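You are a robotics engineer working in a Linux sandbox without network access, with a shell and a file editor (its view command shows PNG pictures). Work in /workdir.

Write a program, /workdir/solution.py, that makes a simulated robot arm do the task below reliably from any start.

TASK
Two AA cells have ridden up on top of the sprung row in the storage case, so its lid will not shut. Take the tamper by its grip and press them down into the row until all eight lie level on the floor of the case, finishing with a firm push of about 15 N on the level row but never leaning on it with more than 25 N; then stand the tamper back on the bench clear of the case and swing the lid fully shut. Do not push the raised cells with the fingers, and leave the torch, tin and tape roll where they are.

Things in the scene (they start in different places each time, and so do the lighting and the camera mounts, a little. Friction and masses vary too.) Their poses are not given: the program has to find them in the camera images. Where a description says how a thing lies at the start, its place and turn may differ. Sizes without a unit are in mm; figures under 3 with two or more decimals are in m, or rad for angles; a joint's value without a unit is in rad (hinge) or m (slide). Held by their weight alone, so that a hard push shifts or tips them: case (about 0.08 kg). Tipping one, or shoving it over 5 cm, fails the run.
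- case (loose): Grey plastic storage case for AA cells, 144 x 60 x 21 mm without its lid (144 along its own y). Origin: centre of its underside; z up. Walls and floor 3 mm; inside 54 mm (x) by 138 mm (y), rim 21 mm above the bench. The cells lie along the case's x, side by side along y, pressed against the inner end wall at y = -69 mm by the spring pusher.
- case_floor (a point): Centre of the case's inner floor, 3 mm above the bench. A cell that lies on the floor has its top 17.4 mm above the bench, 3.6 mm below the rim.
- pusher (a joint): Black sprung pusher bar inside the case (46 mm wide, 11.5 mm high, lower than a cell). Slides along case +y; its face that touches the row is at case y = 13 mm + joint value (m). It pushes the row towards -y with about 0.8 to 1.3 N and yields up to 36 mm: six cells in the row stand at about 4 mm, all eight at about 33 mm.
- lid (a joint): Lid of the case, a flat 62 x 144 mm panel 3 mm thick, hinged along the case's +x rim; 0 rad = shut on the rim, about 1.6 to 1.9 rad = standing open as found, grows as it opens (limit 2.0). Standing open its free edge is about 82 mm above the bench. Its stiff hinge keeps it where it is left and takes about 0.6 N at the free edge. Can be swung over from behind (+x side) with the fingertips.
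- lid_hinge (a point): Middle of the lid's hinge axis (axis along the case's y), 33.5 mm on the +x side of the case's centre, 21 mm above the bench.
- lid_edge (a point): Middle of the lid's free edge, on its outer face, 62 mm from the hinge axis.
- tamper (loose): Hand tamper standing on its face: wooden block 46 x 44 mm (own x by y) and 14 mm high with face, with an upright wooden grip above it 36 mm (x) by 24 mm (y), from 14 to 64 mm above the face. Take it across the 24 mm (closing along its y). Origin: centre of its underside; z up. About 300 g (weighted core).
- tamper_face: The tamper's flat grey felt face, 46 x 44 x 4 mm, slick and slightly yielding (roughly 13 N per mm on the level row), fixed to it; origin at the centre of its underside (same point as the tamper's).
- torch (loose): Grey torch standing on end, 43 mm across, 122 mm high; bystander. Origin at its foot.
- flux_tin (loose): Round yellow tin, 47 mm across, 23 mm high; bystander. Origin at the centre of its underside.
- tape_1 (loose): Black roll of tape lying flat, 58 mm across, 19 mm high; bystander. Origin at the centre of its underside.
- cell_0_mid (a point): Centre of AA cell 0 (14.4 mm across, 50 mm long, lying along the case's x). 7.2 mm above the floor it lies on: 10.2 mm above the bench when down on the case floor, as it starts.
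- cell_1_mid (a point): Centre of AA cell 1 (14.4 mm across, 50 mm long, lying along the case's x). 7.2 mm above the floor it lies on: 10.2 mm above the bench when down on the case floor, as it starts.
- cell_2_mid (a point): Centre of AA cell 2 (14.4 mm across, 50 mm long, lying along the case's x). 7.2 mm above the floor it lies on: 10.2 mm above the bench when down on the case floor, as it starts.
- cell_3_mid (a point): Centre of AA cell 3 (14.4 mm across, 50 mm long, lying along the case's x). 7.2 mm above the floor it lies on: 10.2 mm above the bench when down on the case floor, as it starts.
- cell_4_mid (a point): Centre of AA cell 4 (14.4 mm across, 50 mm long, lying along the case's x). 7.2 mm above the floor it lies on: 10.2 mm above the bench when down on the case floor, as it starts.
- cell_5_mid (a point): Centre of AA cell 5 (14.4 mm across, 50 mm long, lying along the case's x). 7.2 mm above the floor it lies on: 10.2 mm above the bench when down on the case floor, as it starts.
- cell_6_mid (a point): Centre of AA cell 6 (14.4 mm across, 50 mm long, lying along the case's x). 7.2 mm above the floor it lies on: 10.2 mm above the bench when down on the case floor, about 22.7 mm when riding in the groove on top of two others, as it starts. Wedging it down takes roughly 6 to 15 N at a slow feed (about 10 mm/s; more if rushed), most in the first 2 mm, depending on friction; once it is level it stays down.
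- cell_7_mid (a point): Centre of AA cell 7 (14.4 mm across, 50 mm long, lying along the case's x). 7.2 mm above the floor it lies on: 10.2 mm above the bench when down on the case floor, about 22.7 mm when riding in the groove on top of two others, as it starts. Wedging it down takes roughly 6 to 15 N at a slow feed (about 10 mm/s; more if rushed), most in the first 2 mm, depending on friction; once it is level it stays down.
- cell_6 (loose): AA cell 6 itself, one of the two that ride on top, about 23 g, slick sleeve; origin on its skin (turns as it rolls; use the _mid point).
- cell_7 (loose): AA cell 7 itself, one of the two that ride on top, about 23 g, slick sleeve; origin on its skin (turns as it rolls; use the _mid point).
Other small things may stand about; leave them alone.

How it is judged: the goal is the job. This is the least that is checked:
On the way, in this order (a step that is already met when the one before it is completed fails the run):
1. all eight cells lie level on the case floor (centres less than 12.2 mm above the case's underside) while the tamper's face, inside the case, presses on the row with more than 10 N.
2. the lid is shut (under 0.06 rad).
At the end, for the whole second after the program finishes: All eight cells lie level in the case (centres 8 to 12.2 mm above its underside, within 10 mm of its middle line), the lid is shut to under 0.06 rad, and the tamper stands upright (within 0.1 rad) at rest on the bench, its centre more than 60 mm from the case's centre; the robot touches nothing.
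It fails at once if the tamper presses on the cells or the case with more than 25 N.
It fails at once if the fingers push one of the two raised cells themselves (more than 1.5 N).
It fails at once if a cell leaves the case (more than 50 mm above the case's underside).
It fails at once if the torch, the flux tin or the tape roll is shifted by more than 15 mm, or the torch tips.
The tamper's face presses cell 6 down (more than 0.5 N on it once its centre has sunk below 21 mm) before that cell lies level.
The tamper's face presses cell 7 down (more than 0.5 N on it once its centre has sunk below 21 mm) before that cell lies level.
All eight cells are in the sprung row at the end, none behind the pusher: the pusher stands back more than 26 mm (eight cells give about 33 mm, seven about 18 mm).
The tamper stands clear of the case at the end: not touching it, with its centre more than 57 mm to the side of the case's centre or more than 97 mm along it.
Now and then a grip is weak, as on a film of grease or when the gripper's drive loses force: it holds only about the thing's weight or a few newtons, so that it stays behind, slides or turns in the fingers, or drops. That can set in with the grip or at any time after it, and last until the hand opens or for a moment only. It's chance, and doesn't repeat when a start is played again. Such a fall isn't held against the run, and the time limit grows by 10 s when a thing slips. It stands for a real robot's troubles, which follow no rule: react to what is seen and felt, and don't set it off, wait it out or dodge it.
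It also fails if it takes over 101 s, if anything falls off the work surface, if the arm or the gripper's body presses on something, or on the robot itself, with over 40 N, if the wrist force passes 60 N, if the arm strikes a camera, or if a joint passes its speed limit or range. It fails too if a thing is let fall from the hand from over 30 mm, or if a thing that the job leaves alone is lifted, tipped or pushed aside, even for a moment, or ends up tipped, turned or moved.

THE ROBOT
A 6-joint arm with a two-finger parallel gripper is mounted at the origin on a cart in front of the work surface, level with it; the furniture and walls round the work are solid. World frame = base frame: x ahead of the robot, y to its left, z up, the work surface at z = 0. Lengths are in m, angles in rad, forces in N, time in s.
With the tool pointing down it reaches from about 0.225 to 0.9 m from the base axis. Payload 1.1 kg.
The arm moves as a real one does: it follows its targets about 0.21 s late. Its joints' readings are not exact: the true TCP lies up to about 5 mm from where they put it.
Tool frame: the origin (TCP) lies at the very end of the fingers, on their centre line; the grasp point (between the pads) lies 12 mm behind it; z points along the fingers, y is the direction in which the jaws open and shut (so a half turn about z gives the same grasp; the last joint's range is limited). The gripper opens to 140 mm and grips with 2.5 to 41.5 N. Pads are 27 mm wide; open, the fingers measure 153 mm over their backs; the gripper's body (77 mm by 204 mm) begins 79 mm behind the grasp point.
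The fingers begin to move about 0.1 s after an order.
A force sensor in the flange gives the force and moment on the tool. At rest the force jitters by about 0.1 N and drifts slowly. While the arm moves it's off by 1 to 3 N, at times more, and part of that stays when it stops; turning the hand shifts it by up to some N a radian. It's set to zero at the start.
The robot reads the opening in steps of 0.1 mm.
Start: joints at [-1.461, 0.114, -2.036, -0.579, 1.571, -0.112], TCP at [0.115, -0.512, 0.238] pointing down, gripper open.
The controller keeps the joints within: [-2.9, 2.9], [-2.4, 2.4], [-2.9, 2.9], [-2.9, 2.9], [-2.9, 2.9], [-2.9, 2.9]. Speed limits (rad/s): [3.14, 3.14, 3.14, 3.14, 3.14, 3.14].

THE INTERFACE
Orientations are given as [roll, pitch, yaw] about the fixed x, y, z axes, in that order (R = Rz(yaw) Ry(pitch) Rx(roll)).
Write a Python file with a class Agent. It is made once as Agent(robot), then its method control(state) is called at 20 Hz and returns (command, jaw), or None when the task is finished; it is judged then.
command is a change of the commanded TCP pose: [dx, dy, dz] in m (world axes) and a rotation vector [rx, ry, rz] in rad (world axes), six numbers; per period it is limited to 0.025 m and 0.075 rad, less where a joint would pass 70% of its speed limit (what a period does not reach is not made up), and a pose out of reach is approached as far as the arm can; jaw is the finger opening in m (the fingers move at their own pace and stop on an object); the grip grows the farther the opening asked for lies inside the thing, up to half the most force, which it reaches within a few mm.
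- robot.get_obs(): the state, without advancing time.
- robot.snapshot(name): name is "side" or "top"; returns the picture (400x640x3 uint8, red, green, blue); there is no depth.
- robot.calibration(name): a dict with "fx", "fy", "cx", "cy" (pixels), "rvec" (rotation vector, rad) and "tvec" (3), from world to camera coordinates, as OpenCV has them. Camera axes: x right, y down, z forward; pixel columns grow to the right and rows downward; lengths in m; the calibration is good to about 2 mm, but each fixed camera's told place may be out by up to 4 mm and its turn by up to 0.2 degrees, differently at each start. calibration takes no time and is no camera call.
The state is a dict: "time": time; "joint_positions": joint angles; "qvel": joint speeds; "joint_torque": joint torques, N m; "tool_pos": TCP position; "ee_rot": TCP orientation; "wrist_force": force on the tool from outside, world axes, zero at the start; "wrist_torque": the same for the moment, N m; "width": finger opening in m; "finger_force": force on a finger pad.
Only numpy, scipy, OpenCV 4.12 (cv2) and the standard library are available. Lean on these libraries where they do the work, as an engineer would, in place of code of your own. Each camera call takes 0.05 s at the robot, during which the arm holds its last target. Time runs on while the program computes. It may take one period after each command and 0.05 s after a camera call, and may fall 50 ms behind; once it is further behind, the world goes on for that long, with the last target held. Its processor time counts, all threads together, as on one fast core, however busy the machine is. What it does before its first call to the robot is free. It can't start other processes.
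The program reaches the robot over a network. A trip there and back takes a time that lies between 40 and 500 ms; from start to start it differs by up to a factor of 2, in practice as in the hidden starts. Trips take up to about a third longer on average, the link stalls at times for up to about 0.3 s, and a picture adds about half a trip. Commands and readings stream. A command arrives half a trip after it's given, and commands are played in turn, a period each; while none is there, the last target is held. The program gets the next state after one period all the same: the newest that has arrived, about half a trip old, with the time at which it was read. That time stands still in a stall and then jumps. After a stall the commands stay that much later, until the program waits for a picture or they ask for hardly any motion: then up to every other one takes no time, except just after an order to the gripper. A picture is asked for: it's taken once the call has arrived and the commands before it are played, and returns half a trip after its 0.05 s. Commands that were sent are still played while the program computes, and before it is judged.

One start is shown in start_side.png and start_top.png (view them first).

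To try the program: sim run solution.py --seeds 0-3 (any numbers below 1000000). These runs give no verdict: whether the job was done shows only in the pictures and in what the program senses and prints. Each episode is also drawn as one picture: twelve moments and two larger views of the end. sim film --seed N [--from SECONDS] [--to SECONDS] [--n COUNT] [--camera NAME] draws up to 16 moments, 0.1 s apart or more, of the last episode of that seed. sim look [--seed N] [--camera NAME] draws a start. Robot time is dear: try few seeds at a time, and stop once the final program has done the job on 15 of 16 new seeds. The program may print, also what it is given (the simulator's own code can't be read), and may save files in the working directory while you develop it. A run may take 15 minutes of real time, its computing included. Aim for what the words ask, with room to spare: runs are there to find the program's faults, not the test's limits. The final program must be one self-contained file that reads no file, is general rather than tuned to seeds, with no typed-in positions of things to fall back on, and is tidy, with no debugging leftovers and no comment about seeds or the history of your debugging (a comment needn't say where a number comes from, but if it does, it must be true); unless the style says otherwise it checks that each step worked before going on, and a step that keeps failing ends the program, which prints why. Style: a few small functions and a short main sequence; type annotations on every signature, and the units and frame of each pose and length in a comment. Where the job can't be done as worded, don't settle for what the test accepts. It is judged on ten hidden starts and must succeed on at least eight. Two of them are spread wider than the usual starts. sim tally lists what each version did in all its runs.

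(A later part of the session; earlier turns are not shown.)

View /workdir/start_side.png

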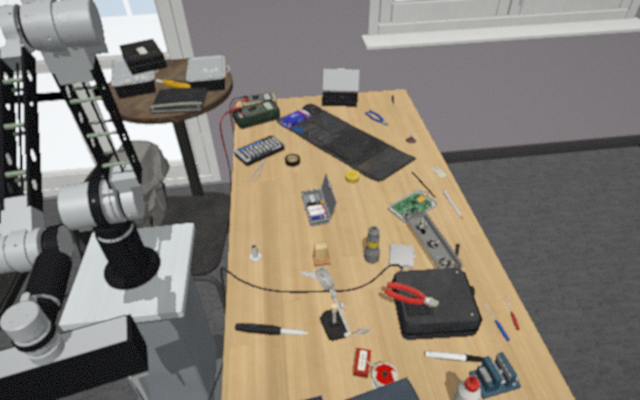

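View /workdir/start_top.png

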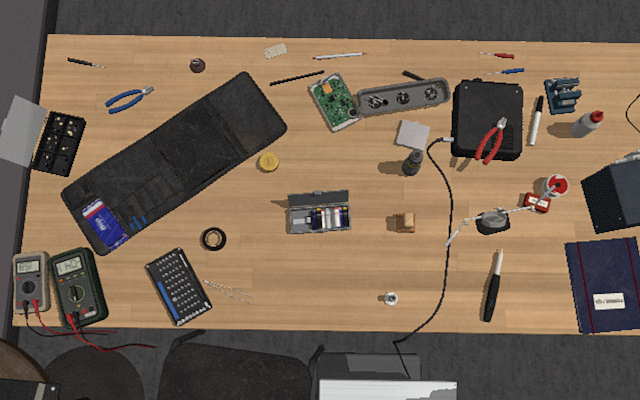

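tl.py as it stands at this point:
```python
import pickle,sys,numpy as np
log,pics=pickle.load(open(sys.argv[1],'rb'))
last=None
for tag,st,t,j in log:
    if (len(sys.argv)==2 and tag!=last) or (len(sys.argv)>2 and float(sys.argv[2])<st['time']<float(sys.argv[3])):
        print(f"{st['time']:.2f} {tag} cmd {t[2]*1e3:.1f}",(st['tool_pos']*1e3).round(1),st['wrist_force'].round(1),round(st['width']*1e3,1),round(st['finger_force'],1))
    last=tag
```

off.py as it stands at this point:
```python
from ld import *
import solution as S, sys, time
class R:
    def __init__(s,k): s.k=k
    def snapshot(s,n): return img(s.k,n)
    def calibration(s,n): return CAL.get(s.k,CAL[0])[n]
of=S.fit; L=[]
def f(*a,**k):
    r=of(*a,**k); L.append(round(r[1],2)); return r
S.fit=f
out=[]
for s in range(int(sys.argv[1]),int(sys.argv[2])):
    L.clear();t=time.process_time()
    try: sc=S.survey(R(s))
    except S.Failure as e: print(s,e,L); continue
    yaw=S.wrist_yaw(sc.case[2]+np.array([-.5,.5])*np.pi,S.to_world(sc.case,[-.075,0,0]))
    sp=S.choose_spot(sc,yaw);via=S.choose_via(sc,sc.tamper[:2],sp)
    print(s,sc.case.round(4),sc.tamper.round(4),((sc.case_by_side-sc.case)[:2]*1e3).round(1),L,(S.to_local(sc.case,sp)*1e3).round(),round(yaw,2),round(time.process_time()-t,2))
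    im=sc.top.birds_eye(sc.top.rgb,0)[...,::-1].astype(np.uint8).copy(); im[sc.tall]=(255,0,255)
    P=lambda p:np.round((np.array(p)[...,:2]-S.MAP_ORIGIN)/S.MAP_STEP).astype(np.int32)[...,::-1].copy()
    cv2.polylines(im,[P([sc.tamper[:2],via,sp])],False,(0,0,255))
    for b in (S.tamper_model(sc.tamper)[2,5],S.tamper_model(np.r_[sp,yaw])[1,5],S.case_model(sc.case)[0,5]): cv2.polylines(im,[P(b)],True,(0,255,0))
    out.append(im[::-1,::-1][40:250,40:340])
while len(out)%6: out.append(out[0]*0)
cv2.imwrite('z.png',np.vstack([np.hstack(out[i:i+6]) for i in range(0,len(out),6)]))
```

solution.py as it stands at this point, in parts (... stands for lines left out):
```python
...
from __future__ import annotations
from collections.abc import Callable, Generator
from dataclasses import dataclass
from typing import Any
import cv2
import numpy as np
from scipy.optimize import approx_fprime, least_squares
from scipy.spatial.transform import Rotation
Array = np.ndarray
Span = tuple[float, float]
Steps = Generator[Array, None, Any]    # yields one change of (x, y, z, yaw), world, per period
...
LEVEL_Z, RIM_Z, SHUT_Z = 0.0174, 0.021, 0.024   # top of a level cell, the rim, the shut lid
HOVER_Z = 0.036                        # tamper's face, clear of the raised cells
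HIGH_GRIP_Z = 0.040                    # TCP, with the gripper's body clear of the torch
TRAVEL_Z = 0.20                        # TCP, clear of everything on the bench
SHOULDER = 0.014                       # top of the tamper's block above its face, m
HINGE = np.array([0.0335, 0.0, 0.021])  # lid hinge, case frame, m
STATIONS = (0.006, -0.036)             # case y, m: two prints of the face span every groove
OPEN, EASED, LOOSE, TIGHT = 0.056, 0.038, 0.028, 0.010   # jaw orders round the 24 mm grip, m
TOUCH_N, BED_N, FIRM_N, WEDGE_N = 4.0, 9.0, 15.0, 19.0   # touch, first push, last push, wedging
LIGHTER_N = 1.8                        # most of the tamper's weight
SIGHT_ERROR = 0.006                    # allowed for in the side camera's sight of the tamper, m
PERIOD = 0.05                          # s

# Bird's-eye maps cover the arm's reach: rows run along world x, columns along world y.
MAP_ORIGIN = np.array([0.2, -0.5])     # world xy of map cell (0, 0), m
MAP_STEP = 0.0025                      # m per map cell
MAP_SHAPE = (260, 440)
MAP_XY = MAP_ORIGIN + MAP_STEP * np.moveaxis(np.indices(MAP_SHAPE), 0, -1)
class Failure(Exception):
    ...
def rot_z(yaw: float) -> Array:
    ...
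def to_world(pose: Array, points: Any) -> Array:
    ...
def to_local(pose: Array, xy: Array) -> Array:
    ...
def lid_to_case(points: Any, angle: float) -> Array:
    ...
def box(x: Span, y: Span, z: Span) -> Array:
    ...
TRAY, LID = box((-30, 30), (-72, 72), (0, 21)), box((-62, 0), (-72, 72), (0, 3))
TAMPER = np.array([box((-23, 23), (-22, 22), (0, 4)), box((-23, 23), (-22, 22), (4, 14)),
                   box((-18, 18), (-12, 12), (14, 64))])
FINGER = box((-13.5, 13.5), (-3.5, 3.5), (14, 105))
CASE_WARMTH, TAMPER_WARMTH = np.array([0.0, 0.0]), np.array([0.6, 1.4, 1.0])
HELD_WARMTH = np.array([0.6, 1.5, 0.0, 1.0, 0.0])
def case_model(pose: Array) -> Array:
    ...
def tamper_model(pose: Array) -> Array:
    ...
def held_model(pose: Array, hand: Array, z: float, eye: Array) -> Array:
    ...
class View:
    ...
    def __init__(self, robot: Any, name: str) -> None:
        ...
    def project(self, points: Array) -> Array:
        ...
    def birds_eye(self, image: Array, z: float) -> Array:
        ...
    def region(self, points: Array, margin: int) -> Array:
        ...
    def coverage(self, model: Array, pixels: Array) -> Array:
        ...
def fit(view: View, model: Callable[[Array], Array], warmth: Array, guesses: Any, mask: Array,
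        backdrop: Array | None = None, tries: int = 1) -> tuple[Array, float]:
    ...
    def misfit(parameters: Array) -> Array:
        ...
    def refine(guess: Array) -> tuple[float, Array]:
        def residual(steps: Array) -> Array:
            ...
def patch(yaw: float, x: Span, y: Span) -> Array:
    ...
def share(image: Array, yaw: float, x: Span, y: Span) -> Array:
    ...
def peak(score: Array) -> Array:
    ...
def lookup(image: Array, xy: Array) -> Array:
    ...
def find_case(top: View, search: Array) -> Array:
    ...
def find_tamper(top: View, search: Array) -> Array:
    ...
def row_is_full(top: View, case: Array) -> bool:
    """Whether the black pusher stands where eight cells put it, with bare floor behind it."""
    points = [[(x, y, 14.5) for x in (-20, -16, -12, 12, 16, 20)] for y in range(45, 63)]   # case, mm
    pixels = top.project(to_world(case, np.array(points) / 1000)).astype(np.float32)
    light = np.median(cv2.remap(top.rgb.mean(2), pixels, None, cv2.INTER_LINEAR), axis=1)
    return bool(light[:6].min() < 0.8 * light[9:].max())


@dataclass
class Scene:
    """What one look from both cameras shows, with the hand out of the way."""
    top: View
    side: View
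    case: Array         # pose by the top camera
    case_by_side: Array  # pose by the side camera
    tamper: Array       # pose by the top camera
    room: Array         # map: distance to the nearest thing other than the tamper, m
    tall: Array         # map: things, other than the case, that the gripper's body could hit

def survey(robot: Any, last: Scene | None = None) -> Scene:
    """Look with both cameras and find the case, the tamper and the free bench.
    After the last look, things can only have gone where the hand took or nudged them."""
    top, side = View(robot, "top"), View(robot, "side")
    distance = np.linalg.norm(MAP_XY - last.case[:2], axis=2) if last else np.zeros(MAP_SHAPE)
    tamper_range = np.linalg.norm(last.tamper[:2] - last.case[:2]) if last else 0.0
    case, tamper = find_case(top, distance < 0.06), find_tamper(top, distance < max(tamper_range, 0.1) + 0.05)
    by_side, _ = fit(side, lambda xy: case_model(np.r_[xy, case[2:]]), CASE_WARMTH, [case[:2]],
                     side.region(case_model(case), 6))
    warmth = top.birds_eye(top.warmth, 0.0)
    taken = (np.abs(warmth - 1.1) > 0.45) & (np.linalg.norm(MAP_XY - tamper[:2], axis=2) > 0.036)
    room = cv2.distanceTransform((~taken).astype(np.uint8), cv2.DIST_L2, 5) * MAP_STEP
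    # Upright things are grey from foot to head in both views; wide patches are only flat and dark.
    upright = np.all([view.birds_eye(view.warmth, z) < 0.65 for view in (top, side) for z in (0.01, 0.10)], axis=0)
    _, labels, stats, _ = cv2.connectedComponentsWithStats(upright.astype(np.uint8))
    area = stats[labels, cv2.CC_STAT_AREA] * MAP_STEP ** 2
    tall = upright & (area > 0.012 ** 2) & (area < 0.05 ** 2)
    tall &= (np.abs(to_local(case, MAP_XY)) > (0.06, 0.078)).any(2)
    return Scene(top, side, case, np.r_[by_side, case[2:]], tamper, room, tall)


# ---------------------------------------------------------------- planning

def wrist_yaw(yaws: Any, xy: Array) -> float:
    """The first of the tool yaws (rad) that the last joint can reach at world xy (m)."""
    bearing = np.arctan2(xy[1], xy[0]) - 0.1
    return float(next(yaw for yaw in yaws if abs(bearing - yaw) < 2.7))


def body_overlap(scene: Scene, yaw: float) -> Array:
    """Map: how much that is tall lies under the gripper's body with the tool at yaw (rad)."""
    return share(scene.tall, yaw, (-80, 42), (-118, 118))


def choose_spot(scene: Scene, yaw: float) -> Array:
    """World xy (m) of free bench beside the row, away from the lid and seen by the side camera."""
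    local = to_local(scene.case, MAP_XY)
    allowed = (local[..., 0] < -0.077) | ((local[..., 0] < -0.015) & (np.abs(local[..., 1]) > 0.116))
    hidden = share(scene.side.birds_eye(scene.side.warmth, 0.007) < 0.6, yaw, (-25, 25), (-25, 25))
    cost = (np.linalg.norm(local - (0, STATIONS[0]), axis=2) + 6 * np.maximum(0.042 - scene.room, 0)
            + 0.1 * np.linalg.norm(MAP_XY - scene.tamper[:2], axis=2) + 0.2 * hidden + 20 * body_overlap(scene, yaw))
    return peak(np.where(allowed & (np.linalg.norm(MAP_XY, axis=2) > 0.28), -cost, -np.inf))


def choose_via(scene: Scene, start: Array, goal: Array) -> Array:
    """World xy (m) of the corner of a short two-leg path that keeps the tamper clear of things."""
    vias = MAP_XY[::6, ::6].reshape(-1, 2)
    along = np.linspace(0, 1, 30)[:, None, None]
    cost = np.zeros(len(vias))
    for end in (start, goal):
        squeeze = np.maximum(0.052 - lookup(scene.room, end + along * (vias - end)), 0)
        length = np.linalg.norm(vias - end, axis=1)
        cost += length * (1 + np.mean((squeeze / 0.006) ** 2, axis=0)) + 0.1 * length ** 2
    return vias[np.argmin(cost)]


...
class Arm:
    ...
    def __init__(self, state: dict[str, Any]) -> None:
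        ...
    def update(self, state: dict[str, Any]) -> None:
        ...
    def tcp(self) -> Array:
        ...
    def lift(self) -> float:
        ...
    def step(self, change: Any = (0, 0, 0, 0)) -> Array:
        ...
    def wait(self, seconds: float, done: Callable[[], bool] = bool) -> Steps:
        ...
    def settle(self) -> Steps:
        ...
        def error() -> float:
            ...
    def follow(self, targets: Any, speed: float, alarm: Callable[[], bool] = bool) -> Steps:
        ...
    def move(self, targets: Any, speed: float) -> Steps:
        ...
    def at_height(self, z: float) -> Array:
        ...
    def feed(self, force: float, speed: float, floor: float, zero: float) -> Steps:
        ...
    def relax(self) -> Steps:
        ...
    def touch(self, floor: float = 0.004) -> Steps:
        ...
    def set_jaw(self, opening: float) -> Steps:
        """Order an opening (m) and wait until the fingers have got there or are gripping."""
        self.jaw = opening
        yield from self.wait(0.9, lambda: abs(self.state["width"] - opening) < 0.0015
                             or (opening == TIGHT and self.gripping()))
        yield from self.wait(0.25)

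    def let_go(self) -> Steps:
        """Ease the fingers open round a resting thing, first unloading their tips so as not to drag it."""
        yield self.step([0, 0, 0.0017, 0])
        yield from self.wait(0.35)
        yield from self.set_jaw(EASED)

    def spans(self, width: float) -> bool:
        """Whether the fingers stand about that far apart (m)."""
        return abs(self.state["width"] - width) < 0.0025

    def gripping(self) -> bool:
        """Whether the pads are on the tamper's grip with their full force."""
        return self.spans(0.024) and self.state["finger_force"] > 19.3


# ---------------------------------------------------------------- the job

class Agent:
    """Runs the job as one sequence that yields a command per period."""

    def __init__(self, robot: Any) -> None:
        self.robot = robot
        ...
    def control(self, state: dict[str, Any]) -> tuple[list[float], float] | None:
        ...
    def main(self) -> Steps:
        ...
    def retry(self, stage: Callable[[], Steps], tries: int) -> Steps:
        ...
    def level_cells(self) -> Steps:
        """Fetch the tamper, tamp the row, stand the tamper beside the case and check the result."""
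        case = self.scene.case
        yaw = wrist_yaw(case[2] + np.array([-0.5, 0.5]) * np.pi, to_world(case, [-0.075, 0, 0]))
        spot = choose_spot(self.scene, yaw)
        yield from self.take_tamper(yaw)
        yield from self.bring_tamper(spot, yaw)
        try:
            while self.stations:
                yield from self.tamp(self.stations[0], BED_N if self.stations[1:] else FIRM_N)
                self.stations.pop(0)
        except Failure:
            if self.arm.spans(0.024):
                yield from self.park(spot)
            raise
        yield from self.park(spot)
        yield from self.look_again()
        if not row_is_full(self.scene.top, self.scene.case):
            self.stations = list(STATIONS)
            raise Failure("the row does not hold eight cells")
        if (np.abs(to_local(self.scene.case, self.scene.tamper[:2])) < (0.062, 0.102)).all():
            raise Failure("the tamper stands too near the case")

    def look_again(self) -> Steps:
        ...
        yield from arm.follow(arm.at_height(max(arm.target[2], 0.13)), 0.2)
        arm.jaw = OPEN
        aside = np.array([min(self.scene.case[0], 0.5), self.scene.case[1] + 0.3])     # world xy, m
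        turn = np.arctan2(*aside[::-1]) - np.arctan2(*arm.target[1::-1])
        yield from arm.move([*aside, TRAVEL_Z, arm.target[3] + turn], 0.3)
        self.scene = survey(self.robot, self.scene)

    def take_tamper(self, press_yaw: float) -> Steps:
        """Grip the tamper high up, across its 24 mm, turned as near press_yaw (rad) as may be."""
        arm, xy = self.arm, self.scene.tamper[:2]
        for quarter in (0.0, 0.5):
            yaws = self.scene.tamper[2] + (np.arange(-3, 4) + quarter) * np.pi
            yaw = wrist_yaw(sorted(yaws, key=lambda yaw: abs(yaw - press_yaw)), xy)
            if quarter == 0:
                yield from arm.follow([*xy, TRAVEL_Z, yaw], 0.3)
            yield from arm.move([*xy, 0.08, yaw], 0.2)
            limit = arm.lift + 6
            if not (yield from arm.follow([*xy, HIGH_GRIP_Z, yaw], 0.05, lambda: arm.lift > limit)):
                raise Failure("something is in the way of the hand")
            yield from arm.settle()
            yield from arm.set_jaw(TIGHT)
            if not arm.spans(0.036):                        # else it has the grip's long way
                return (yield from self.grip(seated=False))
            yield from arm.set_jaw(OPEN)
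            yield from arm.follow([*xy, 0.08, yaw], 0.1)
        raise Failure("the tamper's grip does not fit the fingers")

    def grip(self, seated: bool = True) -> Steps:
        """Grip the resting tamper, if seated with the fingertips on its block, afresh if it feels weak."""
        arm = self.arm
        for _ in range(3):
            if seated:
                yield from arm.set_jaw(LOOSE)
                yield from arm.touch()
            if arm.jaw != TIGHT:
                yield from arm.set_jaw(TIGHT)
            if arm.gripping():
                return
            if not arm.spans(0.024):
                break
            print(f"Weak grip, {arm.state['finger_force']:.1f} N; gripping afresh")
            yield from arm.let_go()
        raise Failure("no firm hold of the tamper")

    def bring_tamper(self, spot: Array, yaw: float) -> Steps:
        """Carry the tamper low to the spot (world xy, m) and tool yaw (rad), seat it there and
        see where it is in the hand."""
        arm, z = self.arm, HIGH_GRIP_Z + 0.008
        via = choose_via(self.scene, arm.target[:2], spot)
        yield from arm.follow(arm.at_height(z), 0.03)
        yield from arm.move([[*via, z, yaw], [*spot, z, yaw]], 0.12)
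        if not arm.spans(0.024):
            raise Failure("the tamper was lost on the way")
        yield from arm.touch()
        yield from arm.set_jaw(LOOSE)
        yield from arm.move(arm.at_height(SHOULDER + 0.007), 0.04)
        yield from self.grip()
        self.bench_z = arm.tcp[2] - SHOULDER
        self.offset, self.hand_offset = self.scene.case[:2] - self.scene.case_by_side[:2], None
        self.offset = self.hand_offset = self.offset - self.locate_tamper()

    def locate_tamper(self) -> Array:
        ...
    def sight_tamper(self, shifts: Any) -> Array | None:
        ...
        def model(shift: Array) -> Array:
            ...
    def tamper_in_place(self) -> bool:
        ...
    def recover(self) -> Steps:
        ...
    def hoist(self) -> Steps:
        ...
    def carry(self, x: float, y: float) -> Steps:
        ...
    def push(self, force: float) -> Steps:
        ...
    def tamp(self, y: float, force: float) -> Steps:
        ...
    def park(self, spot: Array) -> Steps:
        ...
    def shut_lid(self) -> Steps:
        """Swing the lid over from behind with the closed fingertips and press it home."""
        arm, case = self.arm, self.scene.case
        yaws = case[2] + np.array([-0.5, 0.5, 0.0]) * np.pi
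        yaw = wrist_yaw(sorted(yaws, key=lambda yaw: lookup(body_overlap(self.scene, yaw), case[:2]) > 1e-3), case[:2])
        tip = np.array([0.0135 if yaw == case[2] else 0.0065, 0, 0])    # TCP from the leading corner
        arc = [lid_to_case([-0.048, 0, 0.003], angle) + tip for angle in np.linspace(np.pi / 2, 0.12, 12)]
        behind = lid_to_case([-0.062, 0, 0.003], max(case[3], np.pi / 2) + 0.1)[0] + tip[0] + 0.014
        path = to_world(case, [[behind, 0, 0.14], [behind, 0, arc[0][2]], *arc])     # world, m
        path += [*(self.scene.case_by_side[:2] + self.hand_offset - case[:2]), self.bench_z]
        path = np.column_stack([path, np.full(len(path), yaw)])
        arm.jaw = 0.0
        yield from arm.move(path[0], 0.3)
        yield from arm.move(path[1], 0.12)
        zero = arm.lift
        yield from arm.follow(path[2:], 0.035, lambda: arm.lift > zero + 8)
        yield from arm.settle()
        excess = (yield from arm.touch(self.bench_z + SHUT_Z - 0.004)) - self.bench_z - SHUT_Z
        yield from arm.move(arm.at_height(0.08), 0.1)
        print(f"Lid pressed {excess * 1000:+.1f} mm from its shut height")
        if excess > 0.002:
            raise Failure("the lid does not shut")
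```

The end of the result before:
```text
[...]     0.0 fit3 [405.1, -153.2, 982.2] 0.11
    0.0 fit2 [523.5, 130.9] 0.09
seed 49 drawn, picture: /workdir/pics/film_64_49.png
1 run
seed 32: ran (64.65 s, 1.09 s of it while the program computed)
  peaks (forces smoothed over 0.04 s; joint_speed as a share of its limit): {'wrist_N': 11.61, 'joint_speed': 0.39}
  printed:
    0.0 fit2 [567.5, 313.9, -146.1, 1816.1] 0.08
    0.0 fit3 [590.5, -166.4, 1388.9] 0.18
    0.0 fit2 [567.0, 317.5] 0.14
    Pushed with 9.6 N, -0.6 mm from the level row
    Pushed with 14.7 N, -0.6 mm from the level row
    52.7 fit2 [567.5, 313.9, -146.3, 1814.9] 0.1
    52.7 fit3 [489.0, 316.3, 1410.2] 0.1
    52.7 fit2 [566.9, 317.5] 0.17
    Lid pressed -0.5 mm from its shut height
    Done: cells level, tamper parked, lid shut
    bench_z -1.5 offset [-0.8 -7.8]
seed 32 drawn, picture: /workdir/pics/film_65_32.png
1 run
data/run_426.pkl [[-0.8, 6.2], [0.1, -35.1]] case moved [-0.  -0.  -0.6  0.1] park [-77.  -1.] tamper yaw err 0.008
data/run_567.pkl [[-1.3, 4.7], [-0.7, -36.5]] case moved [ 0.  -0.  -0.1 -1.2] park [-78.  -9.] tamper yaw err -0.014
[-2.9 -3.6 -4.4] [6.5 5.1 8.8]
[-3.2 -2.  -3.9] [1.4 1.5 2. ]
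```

```bash
cd /workdir; python tl.py data/run_426.pkl 3 13 | awk 'NR%3==0' | cut -c1-130; sim film --seed 49 --from 3.5 --to 5 --n 2 --camera side;  sim film --seed 49 --from 4.9 --to 5 --n 1 --camera top
```

View /workdir/pics/film_64_49.png

```text
3.15 level_cells/take_tamper/follow cmd 200.0 [ 519.5 -202.3  207.1] [-1.1  0.9  0.2] 56.0 0.0
3.29 level_cells/take_tamper/move/follow cmd 184.9 [ 550.8 -177.2  204.3] [-1.7  2.2 -0.5] 56.0 0.0
3.43 level_cells/take_tamper/move/follow cmd 147.2 [ 572.4 -159.8  202.3] [-2.3  2.1 -0.3] 56.0 0.0
3.59 level_cells/take_tamper/move/follow cmd 105.9 [ 584.3 -150.9  200.4] [-2.1  2.   1.1] 56.0 0.0
3.74 level_cells/take_tamper/move/follow cmd 81.7 [ 589.2 -149.4  189.7] [-1.6  2.   1.9] 56.0 0.0
3.88 level_cells/take_tamper/move/settle/wait cmd 80.0 [ 590.2 -149.1  161.2] [-1.4  1.1  1.1] 56.0 0.0
4.04 level_cells/take_tamper/move/settle/wait cmd 80.0 [ 589.8 -148.8  120.7] [-1.2  1.7 -0.3] 56.0 0.0
4.17 level_cells/take_tamper/move/settle/wait cmd 80.0 [ 588.6 -148.3   94.8] [-1.1  1.5 -0.4] 56.0 0.0
4.34 level_cells/take_tamper/move/settle/wait cmd 80.0 [ 588.9 -148.2   84. ] [-1.9  1.8  0.6] 56.0 0.0
4.48 level_cells/take_tamper/move/settle/wait cmd 80.0 [ 589.6 -148.1   82.8] [-2.1  1.7 -0. ] 56.0 0.0
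4.65 level_cells/take_tamper/move/settle/wait cmd 80.0 [ 589.4 -147.9   81.8] [-1.8  1.8  0.1] 56.0 0.0
4.80 level_cells/take_tamper/follow cmd 77.0 [ 589.2 -147.8   81.2] [-1.6  1.6  0.2] 56.0 0.0
4.94 level_cells/take_tamper/follow cmd 68.9 [ 589.1 -147.7   81. ] [-1.6  1.4  0.5] 56.0 0.0
5.10 level_cells/take_tamper/follow cmd 58.2 [ 589.2 -147.7   80.6] [-1.9  1.6  0.4] 56.0 0.0
5.24 level_cells/take_tamper/follow cmd 47.9 [ 589.3 -147.8   78.1] [-1.1  2.1  0.2] 56.0 0.0
5.39 level_cells/take_tamper/follow cmd 41.4 [ 589.2 -147.7   71.1] [-1.6  1.7  0.4] 56.0 0.0
5.54 level_cells/take_tamper/settle/wait cmd 40.0 [ 589.  -147.7   61.1] [-1.3  1.1  0.1] 56.0 0.0
5.69 level_cells/take_tamper/settle/wait cmd 40.0 [ 588.9 -147.6   51.2] [-1.3  1.6  0.3] 56.0 0.0
5.79 level_cells/take_tamper/settle/wait cmd 40.0 [ 589.2 -147.7   46.4] [1.1 3.6 5.2] 56.0 0.0
5.98 level_cells/take_tamper/settle/wait cmd 40.0 [ 591.8 -147.7   44.5] [3.8 4.3 8.4] 56.0 0.0
6.13 level_cells/take_tamper/settle/wait cmd 40.0 [ 592.3 -147.6   44.1] [4.  4.4 8.4] 56.0 0.0
6.26 level_cells/take_tamper/settle/wait cmd 40.0 [ 592.4 -147.6   44. ] [4.3 3.9 8.4] 56.0 0.0
6.45 level_cells/take_tamper/settle/wait cmd 40.0 [ 592.5 -147.6   44. ] [4.3 4.1 8.4] 56.0 0.0
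6.58 level_cells/take_tamper/settle/wait cmd 40.0 [ 592.5 -147.6   44. ] [4.3 4.2 8.3] 56.0 0.0
6.75 level_cells/take_tamper/settle/wait cmd 40.0 [ 592.5 -147.6   44. ] [4.2 3.9 8.6] 56.0 0.0
6.89 level_cells/take_tamper/settle/wait cmd 40.0 [ 592.5 -147.6   44. ] [4.3 4.  8.4] 56.0 0.0
7.04 level_cells/take_tamper/settle/wait cmd 40.0 [ 592.5 -147.6   44. ] [4.4 4.1 8.4] 56.0 0.0
7.19 level_cells/take_tamper/set_jaw/wait cmd 40.0 [ 592.5 -147.6   44. ] [4.3 3.9 8.4] 56.0 0.0
7.32 level_cells/take_tamper/set_jaw/wait cmd 40.0 [ 592.5 -147.6   44. ] [4.3 3.9 8.4] 56.0 0.0
7.47 level_cells/take_tamper/set_jaw/wait cmd 40.0 [ 592.5 -147.6   44. ] [4.6 4.  8.1] 54.4 0.0
7.65 level_cells/take_tamper/set_jaw/wait cmd 40.0 [ 592.6 -147.4   44. ] [4.6 4.4 7.7] 23.9 20.7
7.78 level_cells/take_tamper/set_jaw/wait cmd 40.0 [ 592.6 -147.3   43.9] [2.9 5.1 8.7] 23.9 20.7
7.92 level_cells/take_tamper/grip/let_go/wait cmd 41.7 [ 592.6 -147.3   43.8] [5.5 4.  6.5] 23.9 8.3
8.09 level_cells/take_tamper/grip/let_go/wait cmd 41.7 [ 592.6 -147.3   43.8] [5.3 3.9 6.6] 23.9 8.1
8.19 level_cells/take_tamper/grip/let_go/wait cmd 41.7 [ 592.6 -147.3   43.8] [5.1 4.  6.6] 23.9 8.1
8.39 level_cells/take_tamper/grip/let_go/set_jaw/wait cmd 41.7 [ 592.4 -147.2   43.9] [6.3 3.4 4.1] 23.9 8.1
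8.55 level_cells/take_tamper/grip/let_go/set_jaw/wait cmd 41.7 [ 592.3 -147.1   43.9] [5.9 3.7 3.9] 23.9 8.1
8.70 level_cells/take_tamper/grip/let_go/set_jaw/wait cmd 41.7 [ 592.2 -147.    44. ] [4.5 4.6 4.8] 34.7 0.0
8.85 level_cells/take_tamper/grip/let_go/set_jaw/wait cmd 41.7 [ 592.2 -147.    44. ] [4.4 4.8 4.9] 37.9 0.0
8.88 level_cells/take_tamper/grip/let_go/set_jaw/wait cmd 41.7 [ 592.2 -147.    44. ] [4.4 4.8 4.8] 37.9 0.0
9.15 level_cells/take_tamper/grip/set_jaw/wait cmd 41.7 [ 592.2 -147.    44. ] [4.3 4.9 4.7] 38.0 0.0
9.29 level_cells/take_tamper/grip/set_jaw/wait cmd 41.7 [ 592.2 -147.    44. ] [4.4 4.9 4.7] 38.0 0.0
9.44 level_cells/take_tamper/grip/set_jaw/wait cmd 41.7 [ 592.2 -147.1   44. ] [3.9 4.8 5.5] 37.7 0.0
9.60 level_cells/take_tamper/grip/set_jaw/wait cmd 41.7 [ 592.1 -147.2   44.1] [3.2 3.1 5.5] 23.9 20.7
9.72 level_cells/take_tamper/grip/set_jaw/wait cmd 41.7 [ 592.1 -147.2   44.1] [3.1 2.8 5.6] 23.9 20.7
9.88 level_cells/bring_tamper/follow cmd 42.1 [ 592.1 -147.2   44.1] [2.9 2.9 5.6] 23.9 20.7
10.03 level_cells/bring_tamper/follow cmd 46.4 [ 592.1 -147.2   44.1] [3.  2.9 5.6] 23.9 20.7
10.20 level_cells/bring_tamper/move/follow cmd 48.0 [ 592.1 -147.2   44.1] [3.1 3.1 5.5] 23.9 20.7
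10.33 level_cells/bring_tamper/move/follow cmd 48.0 [ 591.8 -147.1   44.2] [5.8 3.1 2.1] 23.9 20.7
10.47 level_cells/bring_tamper/move/follow cmd 48.0 [ 590.3 -146.5   44.9] [ 2.1  2.  -1. ] 23.9 20.7
10.65 level_cells/bring_tamper/move/follow cmd 48.0 [ 588.2 -146.1   46.7] [-0.9  1.5 -2.9] 23.9 20.7
10.77 level_cells/bring_tamper/move/follow cmd 48.0 [ 587.2 -145.8   47.6] [-0.1  1.6 -1.8] 23.9 20.7
10.95 level_cells/bring_tamper/move/follow cmd 48.0 [ 584.5 -143.1   49.2] [ 1.5  1.4 -1. ] 23.9 20.7
11.08 level_cells/bring_tamper/move/follow cmd 48.0 [ 579.6 -137.5   49.1] [ 0.   1.3 -3.1] 23.9 20.7
11.23 level_cells/bring_tamper/move/follow cmd 48.0 [ 570.9 -128.9   47.4] [-1.4  0.6 -3. ] 23.9 20.7
11.38 level_cells/bring_tamper/move/follow cmd 48.0 [ 563.7 -119.6   48.3] [-0.2  1.  -3.2] 23.9 20.7
11.51 level_cells/bring_tamper/move/follow cmd 48.0 [ 554.8 -109.    48.6] [-0.3  0.1 -3.5] 23.9 20.7
11.70 level_cells/bring_tamper/move/follow cmd 48.0 [539.5 -91.3  48.7] [-0.8  0.2 -2.6] 23.9 20.7
11.85 level_cells/bring_tamper/move/follow cmd 48.0 [525.7 -75.7  48.7] [-1.   0.  -4.1] 23.9 20.7
12.00 level_cells/bring_tamper/move/follow cmd 48.0 [510.7 -58.5  48.8] [-0.2  1.1 -2.6] 23.9 20.7
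12.14 level_cells/bring_tamper/move/follow cmd 48.0 [495.5 -41.2  48.8] [ 0.3  0.4 -2. ] 23.9 20.7
12.28 level_cells/bring_tamper/move/follow cmd 48.0 [479.5 -22.9  48.9] [ 0.3 -0.5 -3.3] 23.9 20.7
12.43 level_cells/bring_tamper/move/follow cmd 48.0 [462.9  -4.   48.9] [ 0.6 -0.2 -3.3] 23.9 20.7
12.59 level_cells/bring_tamper/move/follow cmd 48.0 [442.7  19.   49. ] [ 0.4  0.4 -4.4] 23.9 20.7
12.74 level_cells/bring_tamper/move/follow cmd 48.0 [424.2  40.1  49. ] [ 0.8 -0.7 -3.4] 23.9 20.7
12.89 level_cells/bring_tamper/move/follow cmd 48.0 [405.7  61.1  49. ] [ 1.9 -2.1 -3. ] 23.9 20.7
picture: /workdir/pics/part_4_49.png
picture: /workdir/pics/part_5_49.png
```

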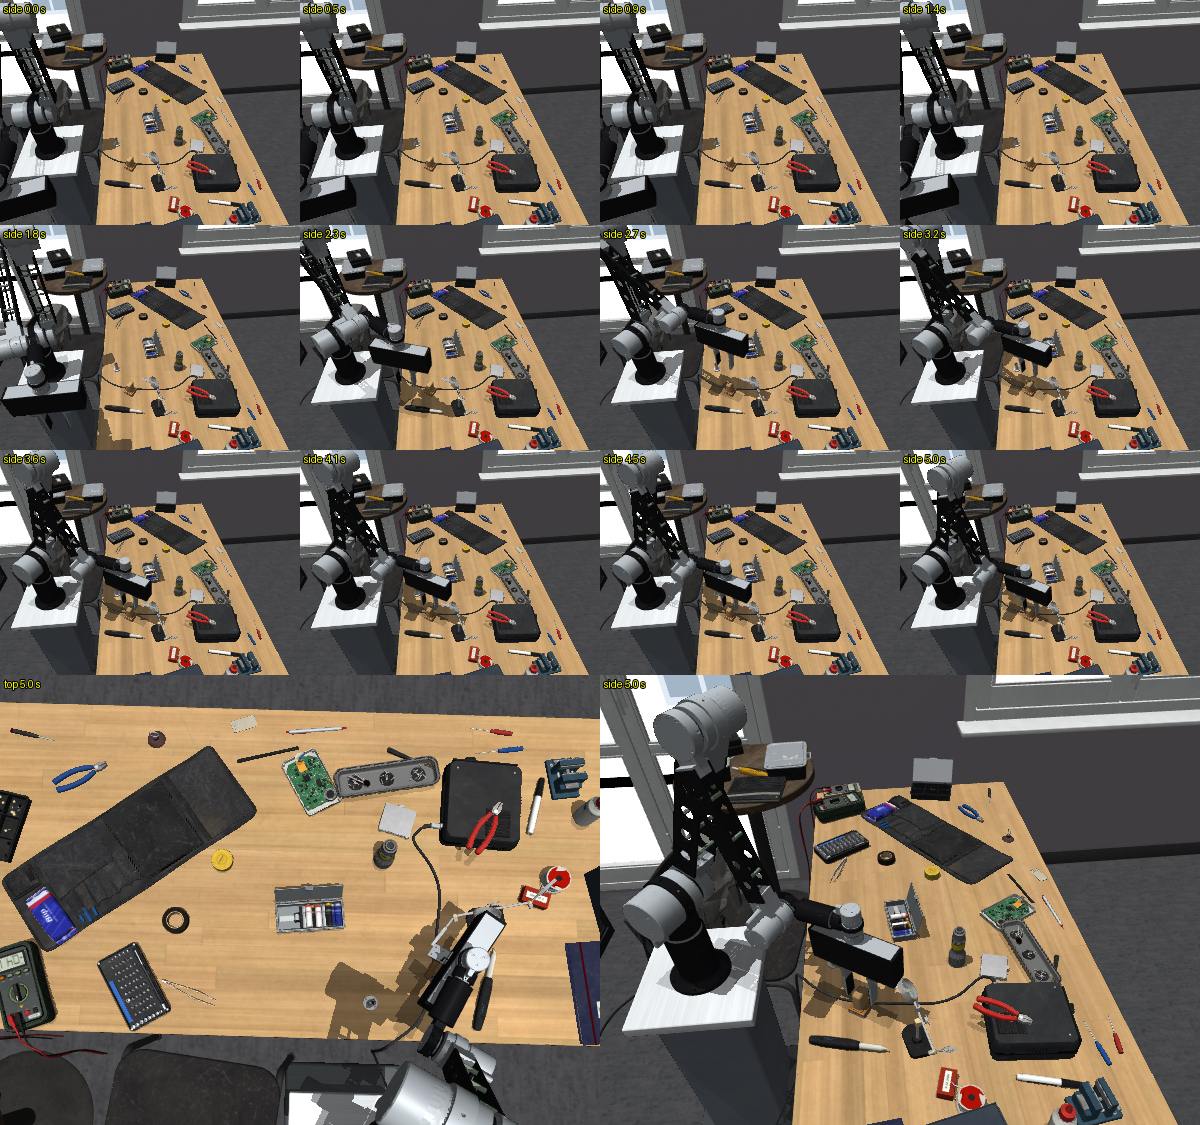

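```bash
cd /workdir; python - <<'E'
s=open('solution.py').read()
def rep(a,b,n=1):
    global s
    assert s.count(a)==n,(a,s.count(a))
    s=s.replace(a,b)
def between(a,b,new):
    global s
    i=s.index(a);j=s.index(b,i) if b else len(s)
    s=s[:i]+new+s[j:]
between("    # Upright things are grey","# ---------------------------------------------------------------- planning",'''    overhead = solid_at(top, side, case, (0.13, 0.15))
    tall = overhead | solid_at(top, side, case, (0.01, 0.10))
    return Scene(top, side, case, np.r_[by_side, case[2:]], tamper, room, tall, overhead)


''')
rep('''@dataclass
class Scene''','''def solid_at(top: View, side: View, case: Array, heights: Span) -> Array:
    """Map of the things, other than the case, that both views show at both world heights (m)."""
    grey = np.all([view.birds_eye(view.warmth, z) < 0.65 for view in (top, side) for z in heights], axis=0)
    _, labels, stats, _ = cv2.connectedComponentsWithStats(grey.astype(np.uint8))
    area = stats[labels, cv2.CC_STAT_AREA] * MAP_STEP ** 2     # wide patches are only flat and dark
    beside_case = (np.abs(to_local(case, MAP_XY)) > (0.06, 0.078 + heights[0] / 6)).any(2)
    return grey & (area > 0.012 ** 2) & (area < 0.06 ** 2) & beside_case


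@dataclass
class Scene''')
rep('''    tall: Array         # map: things, other than the case, that the gripper's body could hit
''','''    tall: Array         # map: what the gripper's body could hit with the fingertips low down
    overhead: Array     # map: what it could hit even at the high grip
''')
between("def wrist_yaw","def choose_spot",'''def body_overlap(things: Array, yaw: float) -> Array:
    """Map: share of the gripper's outline, with the tool at yaw (rad), that lies over these things."""
    return share(things, yaw, (-75, 38), (-115, 115))


def choose_yaw(yaws: Any, xy: Array, things: Array) -> float:
    """The first of the tool yaws (rad) at world xy (m) that the last joint can reach and that keeps
    the gripper's body off the things (a map), or else comes nearest to that."""
    bearing = np.arctan2(xy[1], xy[0]) - 0.1       # about the first joint's angle, rad
    return float(min((yaw for yaw in yaws if abs(bearing - yaw) < 2.7),
                     key=lambda yaw: max(lookup(body_overlap(things, yaw), xy), 0.002)))


''')
rep("body_overlap(scene, yaw))","body_overlap(scene.tall, yaw))")
between("def choose_via","    vias =",'''def plan_carry(scene: Scene, start: Array, goal: Array) -> Array:
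    """Targets (world x, y, z in m, yaw in rad) of a short path with one corner that keeps the tamper
    clear of things. The hand only turns once it is away from what stands round the start."""
''')
rep("    for end in (start, goal):","    for end in (start[:2], goal[:2]):")
rep("    return vias[np.argmin(cost)]\n",'''    corners = np.array([start[:2], vias[np.argmin(cost)], goal[:2]])
    run = np.r_[0, np.cumsum(np.linalg.norm(np.diff(corners, axis=0), axis=1))]    # m along the path
    away = min(0.09, run[2] / 2)
    return np.array([[*(np.interp(s, run, axis) for axis in corners.T), goal[2],
                      np.interp(s, [away, run[2]], [start[3], goal[3]])] for s in sorted([away, *run[1:]])])
''')
rep("yaw = wrist_yaw(case[2] + np.array([-0.5, 0.5]) * np.pi, to_world(case, [-0.075, 0, 0]))",
    "yaw = choose_yaw(case[2] + np.array([-0.5, 0.5]) * np.pi, to_world(case, [-0.077, 0, 0])[:2],\n                         self.scene.overhead)")
between("        yaws = case[2] + np.array([-0.5, 0.5, 0.0])","        tip =","        yaw = choose_yaw(case[2] + np.array([-0.5, 0.5, 0.0]) * np.pi, case[:2], self.scene.tall)\n")
rep('''        yield from self.take_tamper(yaw)
        yield from self.bring_tamper(spot, yaw)
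''','''        yield from self.fetch_tamper(spot, yaw)
        yield from self.seat_tamper()
''')
between("    def take_tamper","    def grip(",'''    def fetch_tamper(self, spot: Array, press_yaw: float) -> Steps:
        """Bring the tamper to the spot (world xy, m), held across its 24 mm at tool yaw press_yaw (rad).
        Where the gripper has no room for that, it is moved there crosswise and then taken anew."""
        arm, pose = self.arm, self.scene.tamper
        yield from self.take_tamper(pose, press_yaw, TRAVEL_Z)
        crosswise = arm.state["width"] > 0.03
        yaw = press_yaw if not crosswise else choose_yaw(
            sorted(press_yaw + np.array([-0.5, 0.5]) * np.pi, key=lambda yaw: abs(yaw - arm.target[3])),
            spot, self.scene.overhead)
        goal = np.array([*spot, HIGH_GRIP_Z + 0.008, yaw])
        yield from arm.follow(arm.at_height(goal[2]), 0.03)
        yield from arm.move(plan_carry(self.scene, arm.target, goal), 0.12)
        if not arm.holds():
            raise Failure("the tamper was lost on the way")
        yield from arm.touch()
        if crosswise:
            yield from arm.let_go()
            yield from arm.follow(arm.at_height(0.085), 0.1)
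            yield from arm.set_jaw(OPEN)
            yield from self.take_tamper(np.r_[spot, press_yaw], press_yaw, 0.085)

    def take_tamper(self, pose: Array, near_yaw: float, approach_z: float) -> Steps:
        """Come in at world height approach_z (m) and grip the tamper at its pose high up, if there is
        room across its 24 mm, with the tool turned as near to near_yaw (rad) as may be."""
        arm, xy = self.arm, pose[:2]
        quarters = sorted(range(-6, 7), key=lambda n: (n % 2, abs(pose[2] + n * np.pi / 2 - near_yaw)))
        yaw = choose_yaw(pose[2] + np.array(quarters) * np.pi / 2, xy, self.scene.overhead)
        yield from arm.follow([*xy, approach_z, yaw], 0.3)
        yield from arm.move([*xy, 0.08, yaw], 0.2)
        limit = arm.lift + 6
        if not (yield from arm.follow([*xy, HIGH_GRIP_Z, yaw], 0.05, lambda: arm.lift > limit)):
            raise Failure("something is in the way of the hand")
        yield from arm.settle()
        yield from self.grip(seated=False)

''')
rep('''            if arm.jaw != TIGHT:
                yield from arm.set_jaw(TIGHT)
''','''            yield from arm.set_jaw(TIGHT)
''')
between("    def bring_tamper","        yield from arm.set_jaw(LOOSE)\n        yield from arm.move(arm.at_height(SHOULDER",'''    def seat_tamper(self) -> Steps:
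        """Slide the fingers down to the block of the tamper standing between them and grip it there;
        that gives the bench's height. Then see where the tamper is, by the side camera."""
        arm = self.arm
''')
between("    def spans(self","# ---------------------------------------------------------------- the job",'''    def holds(self) -> bool:
        """Whether the closing fingers have stopped on the tamper's grip, 24 by 36 mm."""
        return self.jaw == TIGHT and 0.021 < self.state["width"] < 0.039

    def gripping(self) -> bool:
        """Whether they hold it with their full force, which is about 20.7 N."""
        return self.holds() and self.state["finger_force"] > 19.3


''')
s=s.replace("spans(0.024)","holds()")
rep('''< 0.0015
                             or (opening == TIGHT and self.gripping()))''','''< 0.0015 or self.gripping())''')
rep("        yield from self.set_jaw(EASED)\n",'        yield from self.set_jaw(self.state["width"] + EASE)\n')
between("OPEN, EASED,","TOUCH_N,","OPEN, LOOSE, TIGHT = 0.060, 0.028, 0.010   # jaw orders round the tamper's grip, m\nEASE = 0.014                           # how much the jaws open to let go, m\n")
open('solution.py','w').write(s)
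s=open('off.py').read()
s=s[:s.index("    yaw=S.wrist")]+'''    yaw=S.choose_yaw(sc.case[2]+np.array([-.5,.5])*np.pi,S.to_world(sc.case,[-.077,0,0])[:2],sc.overhead)
    sp=S.choose_spot(sc,yaw);pose=sc.tamper
    qs=sorted(range(-6,7),key=lambda n:(n%2,abs(pose[2]+n*np.pi/2-yaw)));g=S.choose_yaw(pose[2]+np.array(qs)*np.pi/2,pose[:2],sc.overhead)
    n=round((g-pose[2])/(np.pi/2));ly=S.choose_yaw(sc.case[2]+np.array([-.5,.5,0])*np.pi,sc.case[:2],sc.tall)
    path=S.plan_carry(sc,np.r_[pose[:2],.048,g],np.r_[sp,.048,yaw]);loc=S.to_local(sc.case,sp)*1e3
    odd=n!=qs[0] and abs(g-yaw)>1.6 or n%2 or yaw>0 or abs(ly-yaw)>.01 or abs(loc[1])>25
    if not odd: continue
    print(s,'cross' if n%2 else '',round(g-yaw,2),'yaw',round(yaw,2),'lid',round(ly-yaw,2),loc.round(),round(time.process_time()-t,2))
    im=sc.top.birds_eye(sc.top.rgb,0)[...,::-1].astype(np.uint8).copy(); im[sc.tall]=(255,0,255);im[sc.overhead]=(255,255,0)
    P=lambda p:np.round((np.array(p)[...,:2]-S.MAP_ORIGIN)/S.MAP_STEP).astype(np.int32)[...,::-1].copy()
    cv2.polylines(im,[P([pose[:2],*path[:,:2]])],False,(0,0,255))
    cv2.polylines(im,[P(S.to_world(np.r_[pose[:2],g],S.box((-60,25),(-102,102),(0,1))[5]))],True,(0,255,0))
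    im=im[::-1,::-1][40:250,70:370].copy();cv2.putText(im,str(s),(2,200),0,.6,(255,255,255));out.append(im)
while len(out)%6: out.append(out[0]*0)
cv2.imwrite('z.png',np.vstack([np.hstack(out[i:i+6]) for i in range(0,len(out),6)]))
'''
s=s.replace("    L.clear();","    if s not in CAL: continue\n    L.clear();")
open('off.py','w').write(s)
E
export OMP_NUM_THREADS=1 OPENBLAS_NUM_THREADS=1; python off.py 0 88
```

View /workdir/z.png

```text
2 cross 0.08 yaw -1.9 lid 0.0 [-77.   9.] 0.58
9  1.68 yaw -1.35 lid 0.0 [-77.  -5.] 0.62
10  0.05 yaw -1.85 lid 1.57 [-78.  -2.] 0.62
14  0.76 yaw -1.28 lid 1.57 [-77.  -4.] 0.61
16  1.63 yaw -1.7 lid 0.0 [-77.   1.] 0.59
20  1.64 yaw -1.56 lid 0.0 [-78.  -1.] 0.61
27  1.64 yaw -1.71 lid 0.0 [-77.   7.] 0.59
29 cross 2.3 yaw -1.76 lid 0.0 [-77.  -1.] 0.61
32 cross 1.53 yaw -1.72 lid 0.0 [-77.  -8.] 0.61
49 cross 0.87 yaw -1.48 lid 0.0 [-77.  -0.] 0.6
67 cross -1.25 yaw -1.74 lid 0.0 [-77.   3.] 0.6
71 cross 1.1 yaw -1.47 lid 0.0 [-77.  -7.] 0.6
```

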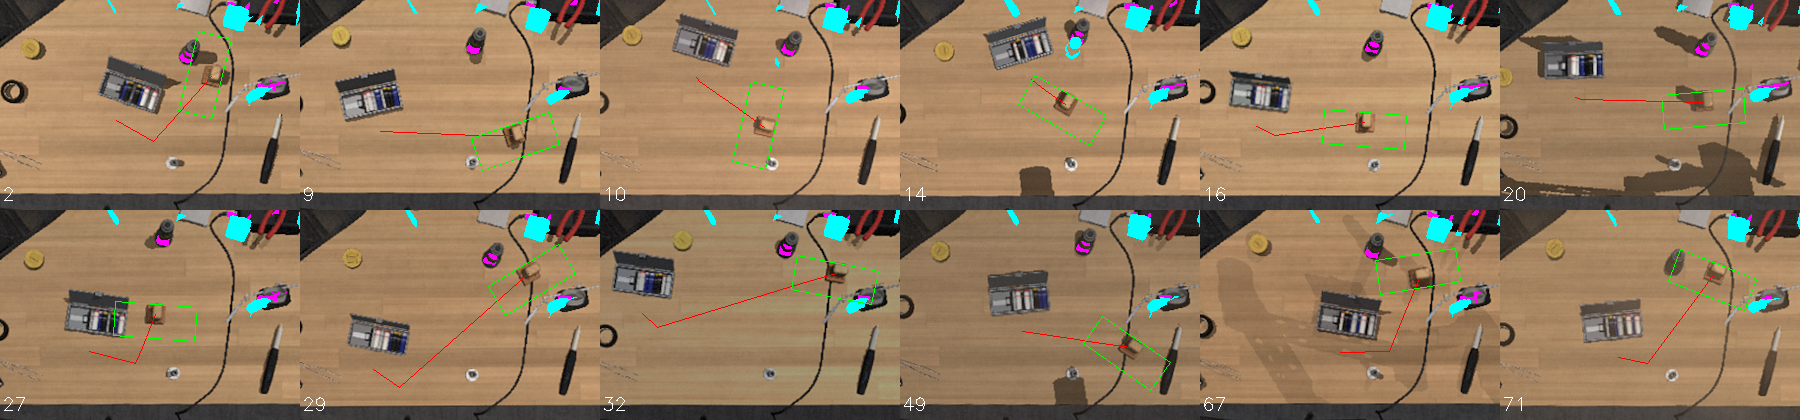

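```bash
cd /workdir; python - <<'E'
s=open('solution.py').read()
def rep(a,b,n=1):
    global s
    assert s.count(a)==n,(a,s.count(a))
    s=s.replace(a,b)
rep('''    overhead = solid_at(top, side, case, (0.13, 0.15))
''','''    # Wide dark things such as the mat look solid at any height, so only pale ones count up there.
    light = side.birds_eye(side.rgb[..., 1], 0.14)
    overhead = solid_at(top, side, case, (0.13, 0.15)) & (light > 0.55 * np.percentile(light, 75))
''')
open('solution.py','w').write(s)
s=open('off.py').read()
s=s.replace("    if not odd:","    print('mag',int((sc.overhead&(np.linalg.norm(S.MAP_XY-(.505,-.22),axis=2)<.05)).sum()),end=' ')\n    if not odd:")
open('off.py','w').write(s)
E
export OMP_NUM_THREADS=1 OPENBLAS_NUM_THREADS=1; python off.py 0 88
```

View /workdir/z.png

```text
mag 218 mag 209 mag 225 2 cross 0.08 yaw -1.9 lid 0.0 [-77.   9.] 0.55
mag 209 mag 198 mag 220 mag 203 mag 190 mag 209 mag 195 9  1.68 yaw -1.35 lid 0.0 [-77.  -5.] 0.57
mag 205 mag 202 mag 210 mag 226 mag 226 mag 206 mag 217 16  1.63 yaw -1.7 lid 0.0 [-77.   1.] 0.55
mag 196 mag 211 mag 213 mag 232 20  1.64 yaw -1.56 lid 0.0 [-78.  -1.] 0.55
mag 204 mag 190 mag 207 mag 195 mag 200 mag 214 mag 231 27  1.64 yaw -1.71 lid 0.0 [-77.   7.] 0.54
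mag 224 29 cross 2.3 yaw -1.76 lid 0.0 [-77.  -1.] 0.56
mag 211 32 cross 1.53 yaw -1.72 lid 0.0 [-77.  -8.] 0.55
mag 205 mag 217 49 cross 0.87 yaw -1.48 lid 0.0 [-77.  -0.] 0.55
mag 168 mag 204 67 cross -1.25 yaw -1.74 lid 0.0 [-77.   3.] 0.55
mag 203 71 cross 1.1 yaw -1.47 lid 0.0 [-77.  -7.] 0.55
mag 234
```

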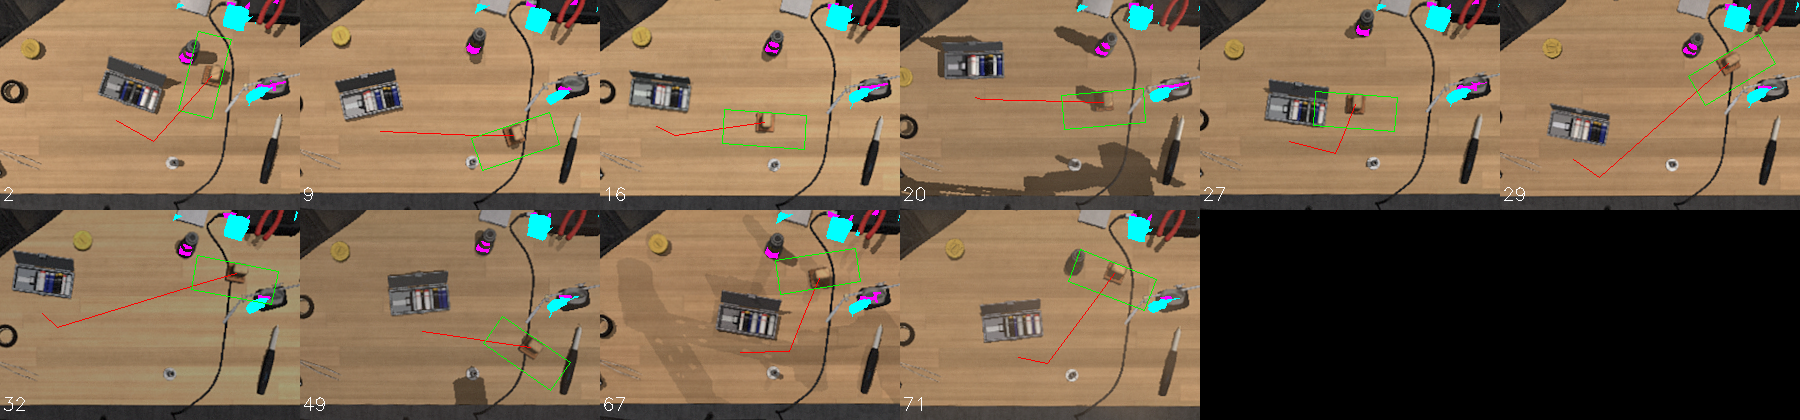

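```bash
cd /workdir; python - <<'E'
s=open('solution.py').read()
i=s.index("    light = side.birds_eye(side.rgb");j=s.index("    tall = overhead")
s=s[:i]+'''    lights = [view.birds_eye(view.rgb[..., 1], 0.14) for view in (top, side)]
    pale = np.all([light > 0.48 * np.percentile(light, 75) for light in lights], axis=0)
    overhead = solid_at(top, side, case, (0.13, 0.15)) & pale
'''+s[j:]
open('solution.py','w').write(s)
E
export OMP_NUM_THREADS=1 OPENBLAS_NUM_THREADS=1; python off.py 0 88
```

View /workdir/z.png

```text
mag 183 mag 202 mag 201 2 cross 0.08 yaw -1.9 lid 0.0 [-77.   9.] 0.57
mag 193 mag 185 mag 156 mag 198 mag 154 mag 188 mag 150 mag 188 10  0.05 yaw -1.85 lid 1.57 [-78.  -2.] 0.57
mag 194 mag 171 mag 194 mag 201 mag 192 mag 185 16  1.63 yaw -1.7 lid 0.0 [-77.   1.] 0.58
mag 190 mag 190 mag 193 mag 232 20  1.64 yaw -1.56 lid 0.0 [-78.  -1.] 0.59
mag 150 mag 160 mag 187 mag 174 mag 190 mag 201 mag 178 27  1.64 yaw -1.71 lid 0.0 [-77.   7.] 0.59
mag 210 29 cross -0.84 yaw -1.76 lid 0.0 [-77.  -1.] 0.61
mag 171 mag 196 mag 193 49 cross 0.87 yaw -1.48 lid 0.0 [-77.  -0.] 0.61
mag 168 mag 175 mag 202 mag 215
```

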